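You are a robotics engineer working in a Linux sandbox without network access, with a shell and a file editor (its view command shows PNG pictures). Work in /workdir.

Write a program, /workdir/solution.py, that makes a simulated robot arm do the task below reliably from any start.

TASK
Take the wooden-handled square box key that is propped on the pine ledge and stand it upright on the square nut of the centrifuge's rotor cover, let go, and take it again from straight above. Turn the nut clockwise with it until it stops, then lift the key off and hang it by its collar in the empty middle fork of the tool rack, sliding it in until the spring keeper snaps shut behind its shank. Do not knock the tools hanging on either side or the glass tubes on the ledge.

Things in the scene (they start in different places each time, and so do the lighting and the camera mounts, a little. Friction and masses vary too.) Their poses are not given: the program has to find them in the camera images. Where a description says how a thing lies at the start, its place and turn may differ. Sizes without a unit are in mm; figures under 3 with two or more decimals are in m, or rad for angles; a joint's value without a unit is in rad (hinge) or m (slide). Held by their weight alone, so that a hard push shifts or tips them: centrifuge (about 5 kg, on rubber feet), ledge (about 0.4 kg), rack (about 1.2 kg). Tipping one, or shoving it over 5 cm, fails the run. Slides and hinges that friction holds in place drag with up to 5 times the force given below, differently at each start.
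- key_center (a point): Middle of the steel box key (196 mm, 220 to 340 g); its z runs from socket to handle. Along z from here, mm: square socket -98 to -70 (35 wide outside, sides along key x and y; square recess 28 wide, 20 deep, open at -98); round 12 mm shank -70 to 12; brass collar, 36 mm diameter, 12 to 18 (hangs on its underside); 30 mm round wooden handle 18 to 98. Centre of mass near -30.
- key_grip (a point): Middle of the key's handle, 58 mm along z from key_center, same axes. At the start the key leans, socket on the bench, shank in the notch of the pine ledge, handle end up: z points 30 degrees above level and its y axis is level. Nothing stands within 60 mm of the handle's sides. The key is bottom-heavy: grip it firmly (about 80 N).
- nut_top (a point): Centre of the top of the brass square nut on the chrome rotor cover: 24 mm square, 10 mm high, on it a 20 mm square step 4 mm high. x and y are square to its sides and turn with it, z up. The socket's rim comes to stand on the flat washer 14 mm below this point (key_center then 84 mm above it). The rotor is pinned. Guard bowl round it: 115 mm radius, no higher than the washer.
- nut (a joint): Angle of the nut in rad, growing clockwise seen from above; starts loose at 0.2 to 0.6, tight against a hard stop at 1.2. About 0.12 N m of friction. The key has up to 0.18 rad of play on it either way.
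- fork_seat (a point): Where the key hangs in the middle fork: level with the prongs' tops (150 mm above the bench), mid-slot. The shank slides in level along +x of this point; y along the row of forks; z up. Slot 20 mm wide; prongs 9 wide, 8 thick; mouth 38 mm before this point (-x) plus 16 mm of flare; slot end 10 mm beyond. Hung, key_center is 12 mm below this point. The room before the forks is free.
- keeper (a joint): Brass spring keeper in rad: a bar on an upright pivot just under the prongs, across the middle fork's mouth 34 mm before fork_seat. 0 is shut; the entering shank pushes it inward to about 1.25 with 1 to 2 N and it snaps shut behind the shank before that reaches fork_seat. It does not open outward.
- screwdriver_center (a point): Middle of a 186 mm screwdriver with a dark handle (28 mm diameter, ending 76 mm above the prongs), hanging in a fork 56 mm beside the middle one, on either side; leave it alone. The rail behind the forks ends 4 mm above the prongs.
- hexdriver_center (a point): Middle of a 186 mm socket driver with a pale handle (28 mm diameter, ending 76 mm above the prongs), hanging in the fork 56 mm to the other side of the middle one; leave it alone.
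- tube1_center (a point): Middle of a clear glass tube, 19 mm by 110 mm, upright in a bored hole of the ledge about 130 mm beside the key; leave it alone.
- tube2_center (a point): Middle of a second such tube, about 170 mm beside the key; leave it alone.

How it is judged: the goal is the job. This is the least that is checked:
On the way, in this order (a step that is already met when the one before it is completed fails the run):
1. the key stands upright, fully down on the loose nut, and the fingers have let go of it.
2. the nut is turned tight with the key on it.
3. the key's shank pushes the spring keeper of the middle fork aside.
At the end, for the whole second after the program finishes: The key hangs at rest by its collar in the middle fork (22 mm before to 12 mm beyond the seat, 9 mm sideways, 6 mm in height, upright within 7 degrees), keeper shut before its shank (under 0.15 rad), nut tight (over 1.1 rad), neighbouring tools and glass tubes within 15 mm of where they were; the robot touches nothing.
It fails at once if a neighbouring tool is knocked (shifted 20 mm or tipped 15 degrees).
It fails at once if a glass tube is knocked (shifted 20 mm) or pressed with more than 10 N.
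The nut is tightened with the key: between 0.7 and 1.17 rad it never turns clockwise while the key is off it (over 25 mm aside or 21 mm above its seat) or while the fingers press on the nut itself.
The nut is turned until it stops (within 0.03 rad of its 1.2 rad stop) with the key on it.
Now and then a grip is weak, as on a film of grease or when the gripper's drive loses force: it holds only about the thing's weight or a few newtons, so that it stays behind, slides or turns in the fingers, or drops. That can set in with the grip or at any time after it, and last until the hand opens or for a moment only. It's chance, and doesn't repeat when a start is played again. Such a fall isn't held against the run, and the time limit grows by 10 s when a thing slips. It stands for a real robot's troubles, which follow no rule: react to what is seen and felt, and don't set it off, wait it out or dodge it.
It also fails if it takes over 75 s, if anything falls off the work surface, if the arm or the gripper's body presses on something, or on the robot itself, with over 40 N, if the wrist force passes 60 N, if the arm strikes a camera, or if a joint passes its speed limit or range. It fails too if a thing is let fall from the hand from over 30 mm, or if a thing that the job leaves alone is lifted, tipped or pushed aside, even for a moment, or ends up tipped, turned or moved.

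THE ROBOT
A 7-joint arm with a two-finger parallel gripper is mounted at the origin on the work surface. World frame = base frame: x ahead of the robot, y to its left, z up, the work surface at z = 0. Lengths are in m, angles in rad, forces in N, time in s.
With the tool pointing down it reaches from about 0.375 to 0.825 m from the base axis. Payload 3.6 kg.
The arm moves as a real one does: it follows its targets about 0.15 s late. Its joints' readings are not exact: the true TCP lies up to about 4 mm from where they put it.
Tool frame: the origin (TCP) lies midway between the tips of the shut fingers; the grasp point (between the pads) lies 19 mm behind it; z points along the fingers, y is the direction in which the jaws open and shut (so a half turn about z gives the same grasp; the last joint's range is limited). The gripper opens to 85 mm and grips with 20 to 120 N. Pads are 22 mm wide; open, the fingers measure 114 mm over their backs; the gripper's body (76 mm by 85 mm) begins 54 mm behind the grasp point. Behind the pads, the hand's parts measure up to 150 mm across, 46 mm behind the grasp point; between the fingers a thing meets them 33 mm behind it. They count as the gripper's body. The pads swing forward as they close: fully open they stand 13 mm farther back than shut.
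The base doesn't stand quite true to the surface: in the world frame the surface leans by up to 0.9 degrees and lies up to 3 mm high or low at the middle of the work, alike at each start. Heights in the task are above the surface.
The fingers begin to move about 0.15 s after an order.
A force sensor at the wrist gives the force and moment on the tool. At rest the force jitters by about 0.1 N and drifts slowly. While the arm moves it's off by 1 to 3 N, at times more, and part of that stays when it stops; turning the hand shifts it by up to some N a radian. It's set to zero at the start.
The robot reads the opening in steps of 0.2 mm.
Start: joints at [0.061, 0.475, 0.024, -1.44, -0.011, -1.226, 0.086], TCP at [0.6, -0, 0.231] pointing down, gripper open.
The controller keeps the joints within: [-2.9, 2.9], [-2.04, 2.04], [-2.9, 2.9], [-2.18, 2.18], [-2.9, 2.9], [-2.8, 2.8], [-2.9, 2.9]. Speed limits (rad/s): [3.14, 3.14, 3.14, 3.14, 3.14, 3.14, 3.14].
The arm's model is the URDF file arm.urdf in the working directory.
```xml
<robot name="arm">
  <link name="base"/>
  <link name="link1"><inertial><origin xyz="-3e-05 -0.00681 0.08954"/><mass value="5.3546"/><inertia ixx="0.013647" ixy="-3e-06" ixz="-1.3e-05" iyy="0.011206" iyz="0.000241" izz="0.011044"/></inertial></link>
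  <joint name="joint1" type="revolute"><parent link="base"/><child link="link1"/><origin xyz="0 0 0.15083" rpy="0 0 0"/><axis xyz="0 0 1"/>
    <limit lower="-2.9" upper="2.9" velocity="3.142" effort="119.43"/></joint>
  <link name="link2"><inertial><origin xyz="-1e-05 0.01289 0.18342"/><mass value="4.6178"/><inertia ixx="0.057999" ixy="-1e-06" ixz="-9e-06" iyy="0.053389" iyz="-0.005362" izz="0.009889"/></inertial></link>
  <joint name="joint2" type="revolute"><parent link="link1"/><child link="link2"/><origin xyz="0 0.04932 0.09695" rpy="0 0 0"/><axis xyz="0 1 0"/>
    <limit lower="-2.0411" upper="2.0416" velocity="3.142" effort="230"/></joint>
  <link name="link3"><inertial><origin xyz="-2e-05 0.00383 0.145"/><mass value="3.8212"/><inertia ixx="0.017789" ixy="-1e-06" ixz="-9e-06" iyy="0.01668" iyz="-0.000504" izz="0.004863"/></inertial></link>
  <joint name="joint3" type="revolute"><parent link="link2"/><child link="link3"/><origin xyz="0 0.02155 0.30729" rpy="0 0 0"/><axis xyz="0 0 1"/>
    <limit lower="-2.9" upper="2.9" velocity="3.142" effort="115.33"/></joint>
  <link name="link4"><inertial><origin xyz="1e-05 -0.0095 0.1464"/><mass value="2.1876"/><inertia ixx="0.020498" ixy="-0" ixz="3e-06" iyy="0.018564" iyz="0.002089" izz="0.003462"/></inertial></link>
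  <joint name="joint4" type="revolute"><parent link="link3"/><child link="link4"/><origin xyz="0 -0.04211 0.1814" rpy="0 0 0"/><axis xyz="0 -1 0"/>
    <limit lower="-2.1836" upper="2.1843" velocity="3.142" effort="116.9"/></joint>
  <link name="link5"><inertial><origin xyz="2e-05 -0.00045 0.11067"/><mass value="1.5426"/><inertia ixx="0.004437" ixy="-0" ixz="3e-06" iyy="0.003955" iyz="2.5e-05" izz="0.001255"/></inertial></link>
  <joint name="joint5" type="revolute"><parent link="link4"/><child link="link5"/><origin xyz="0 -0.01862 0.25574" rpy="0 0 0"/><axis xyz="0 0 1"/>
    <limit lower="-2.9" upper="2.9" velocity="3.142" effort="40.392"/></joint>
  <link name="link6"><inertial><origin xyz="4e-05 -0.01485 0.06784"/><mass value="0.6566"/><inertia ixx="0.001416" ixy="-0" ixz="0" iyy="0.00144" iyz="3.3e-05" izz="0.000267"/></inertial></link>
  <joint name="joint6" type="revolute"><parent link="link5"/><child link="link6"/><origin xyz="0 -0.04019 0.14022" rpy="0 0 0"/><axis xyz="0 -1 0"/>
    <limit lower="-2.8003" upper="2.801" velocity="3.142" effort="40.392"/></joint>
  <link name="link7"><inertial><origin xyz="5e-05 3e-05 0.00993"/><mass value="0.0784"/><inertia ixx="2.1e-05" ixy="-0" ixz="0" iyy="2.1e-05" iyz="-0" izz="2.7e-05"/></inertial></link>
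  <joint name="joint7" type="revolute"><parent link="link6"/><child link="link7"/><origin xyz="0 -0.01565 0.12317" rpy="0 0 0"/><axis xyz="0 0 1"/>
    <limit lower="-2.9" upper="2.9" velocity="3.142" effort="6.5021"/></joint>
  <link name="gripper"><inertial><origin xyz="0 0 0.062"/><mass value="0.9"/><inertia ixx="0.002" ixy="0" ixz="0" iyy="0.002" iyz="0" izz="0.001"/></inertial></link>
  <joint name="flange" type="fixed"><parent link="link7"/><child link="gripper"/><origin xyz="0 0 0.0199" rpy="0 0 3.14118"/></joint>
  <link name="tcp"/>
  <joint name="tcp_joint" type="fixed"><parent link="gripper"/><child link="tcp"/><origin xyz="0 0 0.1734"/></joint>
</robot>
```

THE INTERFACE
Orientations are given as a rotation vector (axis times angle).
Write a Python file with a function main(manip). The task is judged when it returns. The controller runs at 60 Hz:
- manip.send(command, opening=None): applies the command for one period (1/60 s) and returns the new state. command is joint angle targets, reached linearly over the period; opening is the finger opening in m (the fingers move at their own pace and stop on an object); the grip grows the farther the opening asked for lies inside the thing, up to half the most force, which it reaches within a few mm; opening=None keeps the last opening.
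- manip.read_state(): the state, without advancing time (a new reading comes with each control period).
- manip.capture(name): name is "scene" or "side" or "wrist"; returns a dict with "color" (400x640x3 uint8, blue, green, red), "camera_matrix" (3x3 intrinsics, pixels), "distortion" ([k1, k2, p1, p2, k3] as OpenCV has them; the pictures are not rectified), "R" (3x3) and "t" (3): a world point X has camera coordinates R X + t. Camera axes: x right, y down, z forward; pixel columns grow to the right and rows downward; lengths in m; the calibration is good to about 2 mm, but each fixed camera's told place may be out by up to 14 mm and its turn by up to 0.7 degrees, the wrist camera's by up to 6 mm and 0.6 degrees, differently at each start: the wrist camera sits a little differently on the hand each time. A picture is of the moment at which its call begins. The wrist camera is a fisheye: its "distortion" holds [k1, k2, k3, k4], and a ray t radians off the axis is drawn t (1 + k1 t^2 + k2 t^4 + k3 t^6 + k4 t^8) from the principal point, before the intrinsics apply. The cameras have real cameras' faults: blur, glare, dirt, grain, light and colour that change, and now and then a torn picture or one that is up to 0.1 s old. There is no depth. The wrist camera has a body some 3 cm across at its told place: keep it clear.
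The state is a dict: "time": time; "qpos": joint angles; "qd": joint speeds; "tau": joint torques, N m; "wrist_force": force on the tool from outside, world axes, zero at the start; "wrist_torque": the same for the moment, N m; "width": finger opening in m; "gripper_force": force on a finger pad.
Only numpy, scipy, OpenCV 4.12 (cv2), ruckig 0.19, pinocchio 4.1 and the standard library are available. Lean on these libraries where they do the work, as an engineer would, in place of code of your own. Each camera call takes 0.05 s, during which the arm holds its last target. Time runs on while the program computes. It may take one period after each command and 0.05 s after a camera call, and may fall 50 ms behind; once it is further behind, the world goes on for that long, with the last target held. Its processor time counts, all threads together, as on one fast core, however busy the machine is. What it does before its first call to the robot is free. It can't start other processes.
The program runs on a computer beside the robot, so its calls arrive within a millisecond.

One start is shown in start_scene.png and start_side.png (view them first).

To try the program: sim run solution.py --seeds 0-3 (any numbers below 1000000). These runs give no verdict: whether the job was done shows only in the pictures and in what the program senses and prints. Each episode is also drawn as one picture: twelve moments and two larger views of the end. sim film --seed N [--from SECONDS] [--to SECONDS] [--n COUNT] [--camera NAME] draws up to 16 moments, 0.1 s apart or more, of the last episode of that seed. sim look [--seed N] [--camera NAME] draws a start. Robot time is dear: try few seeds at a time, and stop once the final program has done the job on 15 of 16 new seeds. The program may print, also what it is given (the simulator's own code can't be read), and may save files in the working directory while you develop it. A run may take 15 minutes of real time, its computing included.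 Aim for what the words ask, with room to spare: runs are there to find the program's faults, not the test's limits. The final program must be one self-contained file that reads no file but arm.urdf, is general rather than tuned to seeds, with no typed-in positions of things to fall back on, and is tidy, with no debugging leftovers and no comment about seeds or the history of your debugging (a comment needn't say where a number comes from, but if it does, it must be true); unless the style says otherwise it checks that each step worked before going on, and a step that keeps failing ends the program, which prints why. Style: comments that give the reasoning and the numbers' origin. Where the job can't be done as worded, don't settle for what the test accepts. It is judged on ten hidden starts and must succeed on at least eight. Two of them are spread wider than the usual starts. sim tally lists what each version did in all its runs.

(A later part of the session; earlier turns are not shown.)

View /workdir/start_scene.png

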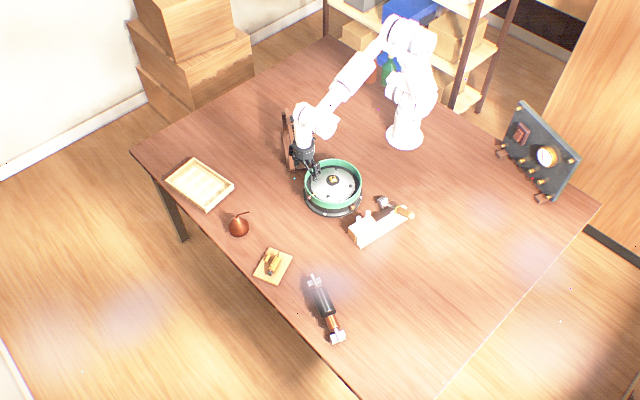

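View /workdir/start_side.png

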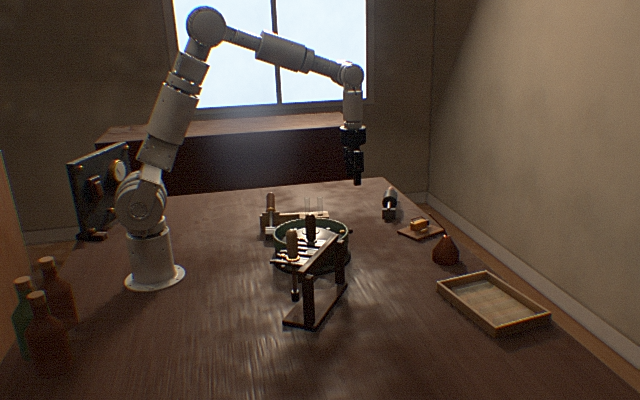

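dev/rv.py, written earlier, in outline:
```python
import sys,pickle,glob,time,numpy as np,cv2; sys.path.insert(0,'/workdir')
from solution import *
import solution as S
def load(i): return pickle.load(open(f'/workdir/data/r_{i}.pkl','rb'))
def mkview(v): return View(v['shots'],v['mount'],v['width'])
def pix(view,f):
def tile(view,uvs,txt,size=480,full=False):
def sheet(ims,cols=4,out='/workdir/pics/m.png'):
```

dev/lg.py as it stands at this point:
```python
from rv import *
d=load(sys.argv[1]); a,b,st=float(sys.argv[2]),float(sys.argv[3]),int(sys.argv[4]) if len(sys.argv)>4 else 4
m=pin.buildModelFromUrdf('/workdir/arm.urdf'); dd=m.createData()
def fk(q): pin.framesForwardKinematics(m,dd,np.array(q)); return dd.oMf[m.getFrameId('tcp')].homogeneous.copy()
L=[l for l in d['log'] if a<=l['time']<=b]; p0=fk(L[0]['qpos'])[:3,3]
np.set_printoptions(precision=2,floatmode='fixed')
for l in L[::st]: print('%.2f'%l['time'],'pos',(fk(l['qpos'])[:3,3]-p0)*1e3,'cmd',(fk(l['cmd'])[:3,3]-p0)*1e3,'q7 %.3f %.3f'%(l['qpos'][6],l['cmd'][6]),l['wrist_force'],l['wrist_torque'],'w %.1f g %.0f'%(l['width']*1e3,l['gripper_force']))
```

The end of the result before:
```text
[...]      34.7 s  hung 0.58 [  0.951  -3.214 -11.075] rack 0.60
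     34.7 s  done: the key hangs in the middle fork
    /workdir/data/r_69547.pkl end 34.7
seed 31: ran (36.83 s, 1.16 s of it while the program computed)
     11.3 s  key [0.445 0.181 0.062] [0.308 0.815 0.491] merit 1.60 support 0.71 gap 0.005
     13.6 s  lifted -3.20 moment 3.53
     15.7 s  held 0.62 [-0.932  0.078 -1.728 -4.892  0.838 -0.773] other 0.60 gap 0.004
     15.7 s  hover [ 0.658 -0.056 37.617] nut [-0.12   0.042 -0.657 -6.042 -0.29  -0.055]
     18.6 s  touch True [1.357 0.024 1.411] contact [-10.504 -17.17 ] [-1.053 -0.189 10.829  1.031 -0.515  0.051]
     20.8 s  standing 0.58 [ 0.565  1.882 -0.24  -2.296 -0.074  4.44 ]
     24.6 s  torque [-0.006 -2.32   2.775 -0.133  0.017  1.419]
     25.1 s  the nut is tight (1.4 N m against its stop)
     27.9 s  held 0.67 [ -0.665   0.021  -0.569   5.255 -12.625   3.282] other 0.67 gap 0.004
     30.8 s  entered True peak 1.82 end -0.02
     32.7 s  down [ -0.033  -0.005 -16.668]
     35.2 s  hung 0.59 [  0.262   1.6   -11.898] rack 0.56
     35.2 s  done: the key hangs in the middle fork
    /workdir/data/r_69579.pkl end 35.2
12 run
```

```bash
cd /workdir; python3 - <<'E'
import sys; sys.path.insert(0,'dev')
from rv import *
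print(load(69376)['log'][-1]['time'])
E
python3 dev/lg.py 69376 12 13.4 6 | cut -c1-150; echo; python3 dev/lg.py 69376 15.8 17 6 | cut -c1-150; echo;  python3 dev/lg.py 69376 19.7 21.2 6 | cut -c1-150; echo; python3 dev/lg.py 69493 12.4 14.2 6 | cut -c1-150; grep peaks out1.txt; grep -E "merit|found the" out1.txt | grep -v "key" | cut -c1-130 | head -40
```

```text
42.0417
12.01 pos [0.00 0.00 0.00] cmd [-0.55  0.91 -1.60] q7 2.625 2.626 [-3.70 -0.31 -0.29] [ 0.08  0.10 -0.04] w 64.9 g 0
12.11 pos [ 0.65 -0.74 -1.05] cmd [-0.55  0.91 -1.60] q7 2.626 2.626 [-3.99 -1.17  0.60] [ 0.07  0.10 -0.04] w 64.9 g 0
12.21 pos [ 0.85 -0.94 -1.25] cmd [-0.55  0.91 -1.60] q7 2.626 2.626 [-4.07 -1.32  0.42] [ 0.06  0.10 -0.03] w 61.5 g 0
12.31 pos [ 0.62 -0.68 -1.37] cmd [-0.55  0.91 -1.60] q7 2.626 2.626 [-4.03 -1.19  0.58] [ 0.07  0.12 -0.05] w 46.8 g 0
12.41 pos [ 0.23 -0.18 -1.44] cmd [-0.55  0.91 -1.60] q7 2.626 2.626 [-4.13 -0.86  1.65] [ 0.17  0.28 -0.07] w 31.8 g 1
12.51 pos [ 0.00  0.28 -1.41] cmd [-0.55  0.91 -1.60] q7 2.622 2.626 [-3.89 -2.43  1.20] [-0.20  0.04  0.02] w 28.4 g 59
12.61 pos [ 0.07  0.21 -1.39] cmd [-0.55  0.91 -1.18] q7 2.623 2.626 [-4.23 -1.59  1.58] [-0.03  0.17 -0.06] w 28.4 g 59
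12.71 pos [ 0.02  0.22 -1.38] cmd [-0.55  0.90  7.86] q7 2.622 2.623 [-3.57 -1.26  1.23] [ 0.01  0.04 -0.01] w 28.4 g 59
12.81 pos [-2.26 -1.64  0.81] cmd [-0.55  0.90 10.38] q7 2.622 2.622 [-5.25 -2.08 -0.38] [ 0.06  0.12 -0.04] w 28.4 g 59
12.91 pos [-1.87 -1.02  5.62] cmd [-0.55  0.90 10.38] q7 2.623 2.622 [-4.29 -1.39  0.21] [ 0.09  0.10 -0.05] w 29.4 g 18
13.01 pos [-1.52 -0.15  7.92] cmd [-0.55  0.90 10.38] q7 2.623 2.622 [-4.76 -1.76 -0.59] [ 0.08  0.13 -0.04] w 29.4 g 17
13.11 pos [-1.27  0.36  8.99] cmd [-0.55  0.90 10.38] q7 2.622 2.622 [-4.05 -1.50 -0.53] [ 0.08  0.11 -0.04] w 29.4 g 17
13.21 pos [-1.03  0.64  9.60] cmd [-0.55  0.90 10.34] q7 2.622 2.622 [-4.04 -1.89 -0.79] [ 0.07  0.12 -0.04] w 29.4 g 17
13.31 pos [-0.89  0.80  9.89] cmd [-0.55  0.90  8.48] q7 2.622 2.623 [-4.16 -1.37 -0.61] [ 0.08  0.13 -0.05] w 29.4 g 17

15.81 pos [0.00 0.00 0.00] cmd [-0.48 -1.65 -2.39] q7 2.614 2.614 [-4.27 -1.46  0.46] [ 0.08  0.11 -0.03] w 64.9 g 0
15.91 pos [-0.17 -0.55 -1.07] cmd [-0.48 -1.65 -2.39] q7 2.614 2.614 [-4.28 -0.75  0.27] [ 0.08  0.11 -0.04] w 63.7 g 0
16.01 pos [-0.30 -0.96 -1.65] cmd [-0.48 -1.65 -2.39] q7 2.614 2.614 [-4.14 -1.09  0.63] [ 0.07  0.12 -0.05] w 49.5 g 0
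16.11 pos [-0.38 -1.21 -1.99] cmd [-0.48 -1.65 -2.39] q7 2.614 2.614 [-4.13 -1.52  0.39] [ 0.07  0.11 -0.04] w 34.3 g 0
16.21 pos [-0.30 -1.16 -2.04] cmd [-0.48 -1.65 -2.39] q7 2.615 2.614 [-3.73 -1.07  1.89] [ 0.04  0.04 -0.02] w 28.7 g 59
16.31 pos [-0.31 -1.15 -2.04] cmd [-0.48 -1.65 -2.33] q7 2.615 2.614 [-3.97 -0.95  1.89] [ 0.04  0.08 -0.04] w 28.7 g 59
16.41 pos [-0.31 -1.26 -2.06] cmd [-0.48 -1.65  5.44] q7 2.613 2.612 [-4.36 -1.17  0.99] [ 0.09  0.10 -0.04] w 29.2 g 33
16.51 pos [-2.18 -3.16 -0.71] cmd [-0.48 -1.65  9.60] q7 2.612 2.611 [-4.42 -1.21 -0.66] [ 0.12  0.06 -0.02] w 29.4 g 20
16.61 pos [-2.08 -3.88  4.08] cmd [-0.48 -1.65  9.60] q7 2.612 2.611 [-3.69 -1.54  0.27] [ 0.08  0.12 -0.04] w 29.4 g 19
16.71 pos [-1.45 -3.16  6.74] cmd [-0.48 -1.65  9.60] q7 2.612 2.611 [-4.35 -1.51  0.11] [ 0.09  0.12 -0.05] w 29.4 g 19
16.81 pos [-1.09 -2.67  7.98] cmd [-0.48 -1.65  9.60] q7 2.611 2.611 [-4.09 -1.42 -0.39] [ 0.09  0.11 -0.05] w 29.4 g 19
16.91 pos [-0.82 -2.35  8.67] cmd [-0.48 -1.65  9.60] q7 2.611 2.611 [-4.23 -1.22 -0.64] [ 0.08  0.13 -0.05] w 29.4 g 19

19.71 pos [0.00 0.00 0.00] cmd [-0.73 -0.58 -1.64] q7 2.622 2.623 [-4.23 -0.90  0.65] [ 0.09  0.11 -0.05] w 64.9 g 0
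19.81 pos [-0.22 -0.26 -0.69] cmd [-0.73 -0.58 -1.64] q7 2.622 2.623 [-4.00 -1.11  0.55] [ 0.09  0.10 -0.04] w 56.8 g 0
19.91 pos [-0.40 -0.44 -1.10] cmd [-0.73 -0.58 -1.64] q7 2.622 2.623 [-4.14 -1.00  0.46] [ 0.08  0.10 -0.04] w 41.9 g 0
20.01 pos [-0.40 -0.46 -1.27] cmd [-0.73 -0.58 -1.64] q7 2.622 2.623 [-3.41 -0.45  2.02] [ 0.10  0.09 -0.04] w 28.7 g 59
20.11 pos [-0.45 -0.38 -1.25] cmd [-0.73 -0.58 -1.64] q7 2.622 2.623 [-3.54 -1.34  1.84] [-0.02  0.05 -0.03] w 28.7 g 59
20.21 pos [-0.44 -0.37 -1.25] cmd [-0.73 -0.59  0.88] q7 2.622 2.622 [-3.64 -1.33  1.81] [ 0.00  0.05 -0.02] w 28.7 g 59
20.31 pos [-0.87 -0.72 -1.11] cmd [-0.73 -0.59  9.92] q7 2.619 2.619 [-1.77  0.36  0.78] [ 0.32 -0.16  0.04] w 28.7 g 59
20.41 pos [-2.85 -2.88  2.45] cmd [-0.73 -0.59 10.34] q7 2.622 2.619 [-4.42 -2.10 -2.07] [ 0.28  0.12 -0.07] w 28.7 g 59
20.51 pos [-2.08 -2.07  6.40] cmd [-0.73 -0.59 10.34] q7 2.620 2.619 [-3.39 -0.65 -1.77] [ 0.32  0.04 -0.04] w 28.7 g 59
20.61 pos [-1.64 -1.53  8.20] cmd [-0.73 -0.59 10.34] q7 2.619 2.619 [-3.68 -1.36 -1.67] [ 0.33  0.04 -0.04] w 28.7 g 59
20.71 pos [-1.31 -1.16  9.14] cmd [-0.73 -0.59 10.34] q7 2.619 2.619 [-3.98 -0.87 -1.68] [ 0.32  0.04 -0.03] w 28.7 g 59
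20.81 pos [-1.10 -0.90  9.67] cmd [-0.73 -0.59 10.67] q7 2.619 2.618 [-3.93 -1.47 -1.79] [ 0.32  0.03 -0.05] w 28.7 g 59
20.91 pos [-1.06 -0.84 10.34] cmd [-0.74 -0.59 17.62] q7 2.619 2.616 [-4.09 -1.40 -2.39] [ 0.34  0.02 -0.05] w 28.7 g 59
21.01 pos [-1.26 -1.12 15.27] cmd [-0.73 -0.59 37.89] q7 2.617 2.610 [-4.25 -2.50 -2.98] [ 0.37  0.03 -0.05] w 28.7 g 59
21.11 pos [-1.08 -1.32 30.75] cmd [-0.73 -0.59 71.03] q7 2.612 2.600 [-4.51 -1.43 -3.84] [ 0.37  0.02 -0.05] w 28.7 g 59

12.40 pos [0.00 0.00 0.00] cmd [ 1.81 -1.93 -3.39] q7 1.983 1.984 [-0.86  1.05 -0.89] [0.13 0.06 0.05] w 64.9 g 0
12.50 pos [ 2.28 -2.72 -2.55] cmd [ 1.81 -1.93 -3.39] q7 1.983 1.984 [-0.75  1.48 -0.14] [0.13 0.06 0.04] w 64.9 g 0
12.60 pos [ 3.02 -3.43 -2.96] cmd [ 1.81 -1.93 -3.39] q7 1.984 1.984 [-0.33  1.68 -0.43] [0.16 0.07 0.04] w 64.9 g 0
12.70 pos [ 2.20 -2.10 -3.04] cmd [ 1.81 -1.93 -3.39] q7 1.984 1.984 [-0.29  1.34 -0.53] [0.14 0.06 0.04] w 54.4 g 0
12.80 pos [ 1.27 -0.76 -3.08] cmd [ 1.81 -1.93 -3.39] q7 1.984 1.984 [-0.07  1.10 -0.22] [0.13 0.06 0.05] w 39.4 g 0
12.90 pos [ 0.45  0.45 -3.01] cmd [ 1.81 -1.93 -3.39] q7 1.985 1.984 [-0.14  0.31  1.00] [-0.13 -0.07  0.04] w 28.4 g 59
13.00 pos [ 0.55  0.45 -3.04] cmd [ 1.81 -1.93 -3.39] q7 1.986 1.984 [-0.24  1.16  1.23] [0.01 0.01 0.04] w 28.4 g 59
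13.10 pos [ 0.58  0.37 -3.11] cmd [ 1.81 -1.93  0.77] q7 1.987 1.982 [-0.87  1.78  1.90] [0.13 0.17 0.01] w 28.4 g 59
13.20 pos [ 0.05 -0.57 -3.01] cmd [ 1.81 -1.93  8.55] q7 1.980 1.979 [ 0.97  3.22 -0.35] [ 0.44 -0.19  0.17] w 28.9 g 40
13.30 pos [-0.84 -3.02  0.34] cmd [ 1.81 -1.93  8.61] q7 1.979 1.979 [-0.46  0.70 -1.00] [0.15 0.07 0.04] w 28.9 g 34
13.40 pos [ 0.42 -3.24  4.12] cmd [ 1.81 -1.93  8.61] q7 1.981 1.979 [-0.34  1.28 -2.98] [0.10 0.08 0.02] w 28.2 g 65
13.50 pos [ 1.05 -3.16  5.75] cmd [ 1.81 -1.93  8.61] q7 1.980 1.979 [-0.19  1.32 -3.32] [0.41 0.19 0.04] w 28.2 g 61
13.60 pos [ 1.39 -2.82  6.85] cmd [ 1.81 -1.93  8.61] q7 1.980 1.979 [-0.13  1.30 -3.65] [0.41 0.19 0.04] w 28.2 g 61
13.70 pos [ 1.57 -2.46  7.62] cmd [ 1.80 -1.94 11.05] q7 1.979 1.978 [-0.14  1.63 -3.21] [0.41 0.18 0.03] w 28.2 g 61
13.80 pos [ 1.34 -2.44  9.72] cmd [ 1.81 -1.93 24.62] q7 1.978 1.972 [-0.36  2.70 -4.18] [0.46 0.20 0.04] w 28.2 g 61
13.90 pos [ 1.18 -2.60 19.54] cmd [ 1.81 -1.93 52.20] q7 1.974 1.961 [ 0.58  0.69 -3.96] [0.46 0.22 0.03] w 28.2 g 61
14.00 pos [ 1.49 -2.47 41.69] cmd [ 1.81 -1.94 90.14] q7 1.965 1.946 [ 0.89  1.86 -4.60] [0.46 0.19 0.03] w 28.2 g 61
14.10 pos [ 2.02 -2.16 74.88] cmd [  1.81  -1.93 131.06] q7 1.952 1.930 [ 0.29  1.57 -3.18] [0.43 0.20 0.03] w 28.2 g 61
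14.20 pos [  2.58  -1.84 113.96] cmd [  2.60  -4.94 166.58] q7 1.937 1.915 [-1.90  0.85 -0.50] [0.40 0.15 0.04] w 28.2 g 61
  peaks (forces smoothed over 0.04 s; joint_speed as a share of its limit): {'wrist_N': 11.95, 'joint_speed': 0.76}
  peaks (forces smoothed over 0.04 s; joint_speed as a share of its limit): {'wrist_N': 15.62, 'joint_speed': 0.76}
  peaks (forces smoothed over 0.04 s; joint_speed as a share of its limit): {'wrist_N': 9.09, 'joint_speed': 0.76}
  peaks (forces smoothed over 0.04 s; joint_speed as a share of its limit): {'wrist_N': 9.3, 'joint_speed': 0.76}
  peaks (forces smoothed over 0.04 s; joint_speed as a share of its limit): {'wrist_N': 15.97, 'joint_speed': 0.76}
  peaks (forces smoothed over 0.04 s; joint_speed as a share of its limit): {'wrist_N': 16.44, 'joint_speed': 0.76}
  peaks (forces smoothed over 0.04 s; joint_speed as a share of its limit): {'wrist_N': 8.49, 'joint_speed': 0.76}
  peaks (forces smoothed over 0.04 s; joint_speed as a share of its limit): {'wrist_N': 12.4, 'joint_speed': 0.76}
  peaks (forces smoothed over 0.04 s; joint_speed as a share of its limit): {'wrist_N': 12.68, 'joint_speed': 0.76}
  peaks (forces smoothed over 0.04 s; joint_speed as a share of its limit): {'wrist_N': 18.36, 'joint_speed': 0.76}
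  peaks (forces smoothed over 0.04 s; joint_speed as a share of its limit): {'wrist_N': 15.66, 'joint_speed': 0.76}
  peaks (forces smoothed over 0.04 s; joint_speed as a share of its limit): {'wrist_N': 7.88, 'joint_speed': 0.76}
      2.8 s  rack [ 0.417 -0.449  0.158] merit 1.51 support 0.69 gap 0.004
      4.4 s  centrifuge [ 0.483 -0.032  0.107] merit 2.08 support 0.90 gap 0.008
      7.7 s  found the rack and the nut [ 0.486 -0.033  0.106] 1.45 0.86 mount [ 0.188 -0.383  1.721  5.714  1.869  0.562]
      2.6 s  rack [ 0.429 -0.292  0.16 ] merit 1.45 support 0.65 gap 0.002
      4.2 s  centrifuge [ 0.56  -0.051  0.106] merit 2.07 support 0.86 gap 0.004
      7.5 s  found the rack and the nut [ 0.559 -0.051  0.105] 1.39 0.85 mount [ 0.307  0.044  2.081 -2.371 -2.79  -0.844]
      2.8 s  rack [ 0.486 -0.434  0.154] merit 1.50 support 0.68 gap 0.004
      4.5 s  centrifuge [ 0.636 -0.053  0.103] merit 2.09 support 0.89 gap 0.008
      8.1 s  found the rack and the nut [ 0.638 -0.052  0.103] 1.46 0.84 mount [ 0.142 -2.571 -0.451 -1.863 -1.07  -0.121]
      2.8 s  rack [ 0.547 -0.379  0.16 ] merit 1.51 support 0.72 gap 0.003
      4.4 s  centrifuge [0.636 0.01  0.109] merit 2.01 support 0.82 gap 0.006
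      7.9 s  found the rack and the nut [0.639 0.011 0.108] 1.45 0.79 mount [ 0.015 -1.728  2.006  5.871 -3.217 -0.85 ]
      2.6 s  rack [ 0.431 -0.289  0.153] merit 1.48 support 0.66 gap 0.001
      4.1 s  centrifuge [ 0.507 -0.029  0.106] merit 1.79 support 0.70 gap 0.004
      7.4 s  found the rack and the nut [ 0.505 -0.036  0.105] 1.32 0.76 mount [ 4.764  3.474  1.275 -1.972  3.179  0.853]
      2.6 s  rack [ 0.507 -0.277  0.156] merit 1.57 support 0.70 gap 0.001
      4.1 s  centrifuge [0.565 0.041 0.105] merit 2.11 support 0.91 gap 0.003
      7.6 s  found the rack and the nut [0.568 0.036 0.105] 1.61 0.87 mount [ 3.816 -2.785  0.423 -0.081  4.611  1.346]
      2.7 s  rack [ 0.464 -0.403  0.157] merit 1.45 support 0.67 gap 0.002
      4.2 s  centrifuge [ 0.463 -0.115  0.107] merit 1.98 support 0.86 gap 0.006
      7.4 s  found the rack and the nut [ 0.47  -0.115  0.106] 1.52 0.86 mount [ 1.239 -4.664  0.507  5.747  1.842  0.609]
      2.9 s  rack [ 0.381 -0.358  0.155] merit 1.57 support 0.72 gap 0.002
      4.4 s  centrifuge [ 0.495 -0.114  0.104] merit 2.11 support 0.90 gap 0.008
      7.6 s  found the rack and the nut [ 0.494 -0.11   0.104] 1.45 0.85 mount [-2.369 -0.804  0.543 -1.793 -5.148 -1.391]
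      2.7 s  rack [ 0.531 -0.368  0.154] merit 1.63 support 0.73 gap 0.003
      4.2 s  centrifuge [0.597 0.02  0.103] merit 2.01 support 0.86 gap 0.006
      7.8 s  found the rack and the nut [0.595 0.016 0.102] 1.15 0.74 mount [ 2.92   1.479  0.646 -5.871 -1.388 -0.373]
      2.7 s  rack [ 0.514 -0.391  0.157] merit 1.39 support 0.66 gap 0.005
      4.2 s  centrifuge [ 0.605 -0.063  0.107] merit 1.91 support 0.84 gap 0.009
      7.9 s  found the rack and the nut [ 0.609 -0.064  0.106] 1.24 0.79 mount [ 0.162 -4.127  0.499 -0.53   2.271  0.751]
      2.7 s  rack [ 0.437 -0.434  0.155] merit 1.48 support 0.69 gap 0.004
      4.3 s  centrifuge [ 0.514 -0.014  0.103] merit 2.05 support 0.91 gap 0.010
      7.6 s  found the rack and the nut [ 0.517 -0.014  0.103] 1.40 0.87 mount [-0.054 -4.292 -0.518 -4.482  4.295  1.017]
      2.8 s  rack [ 0.468 -0.417  0.157] merit 1.31 support 0.59 gap 0.002
      4.2 s  centrifuge [ 0.538 -0.127  0.105] merit 2.04 support 0.86 gap 0.006
      7.9 s  found the rack and the nut [ 0.534 -0.123  0.105] 1.34 0.80 mount [-3.523  1.93   2.088  1.419 -6.361 -1.822]
```

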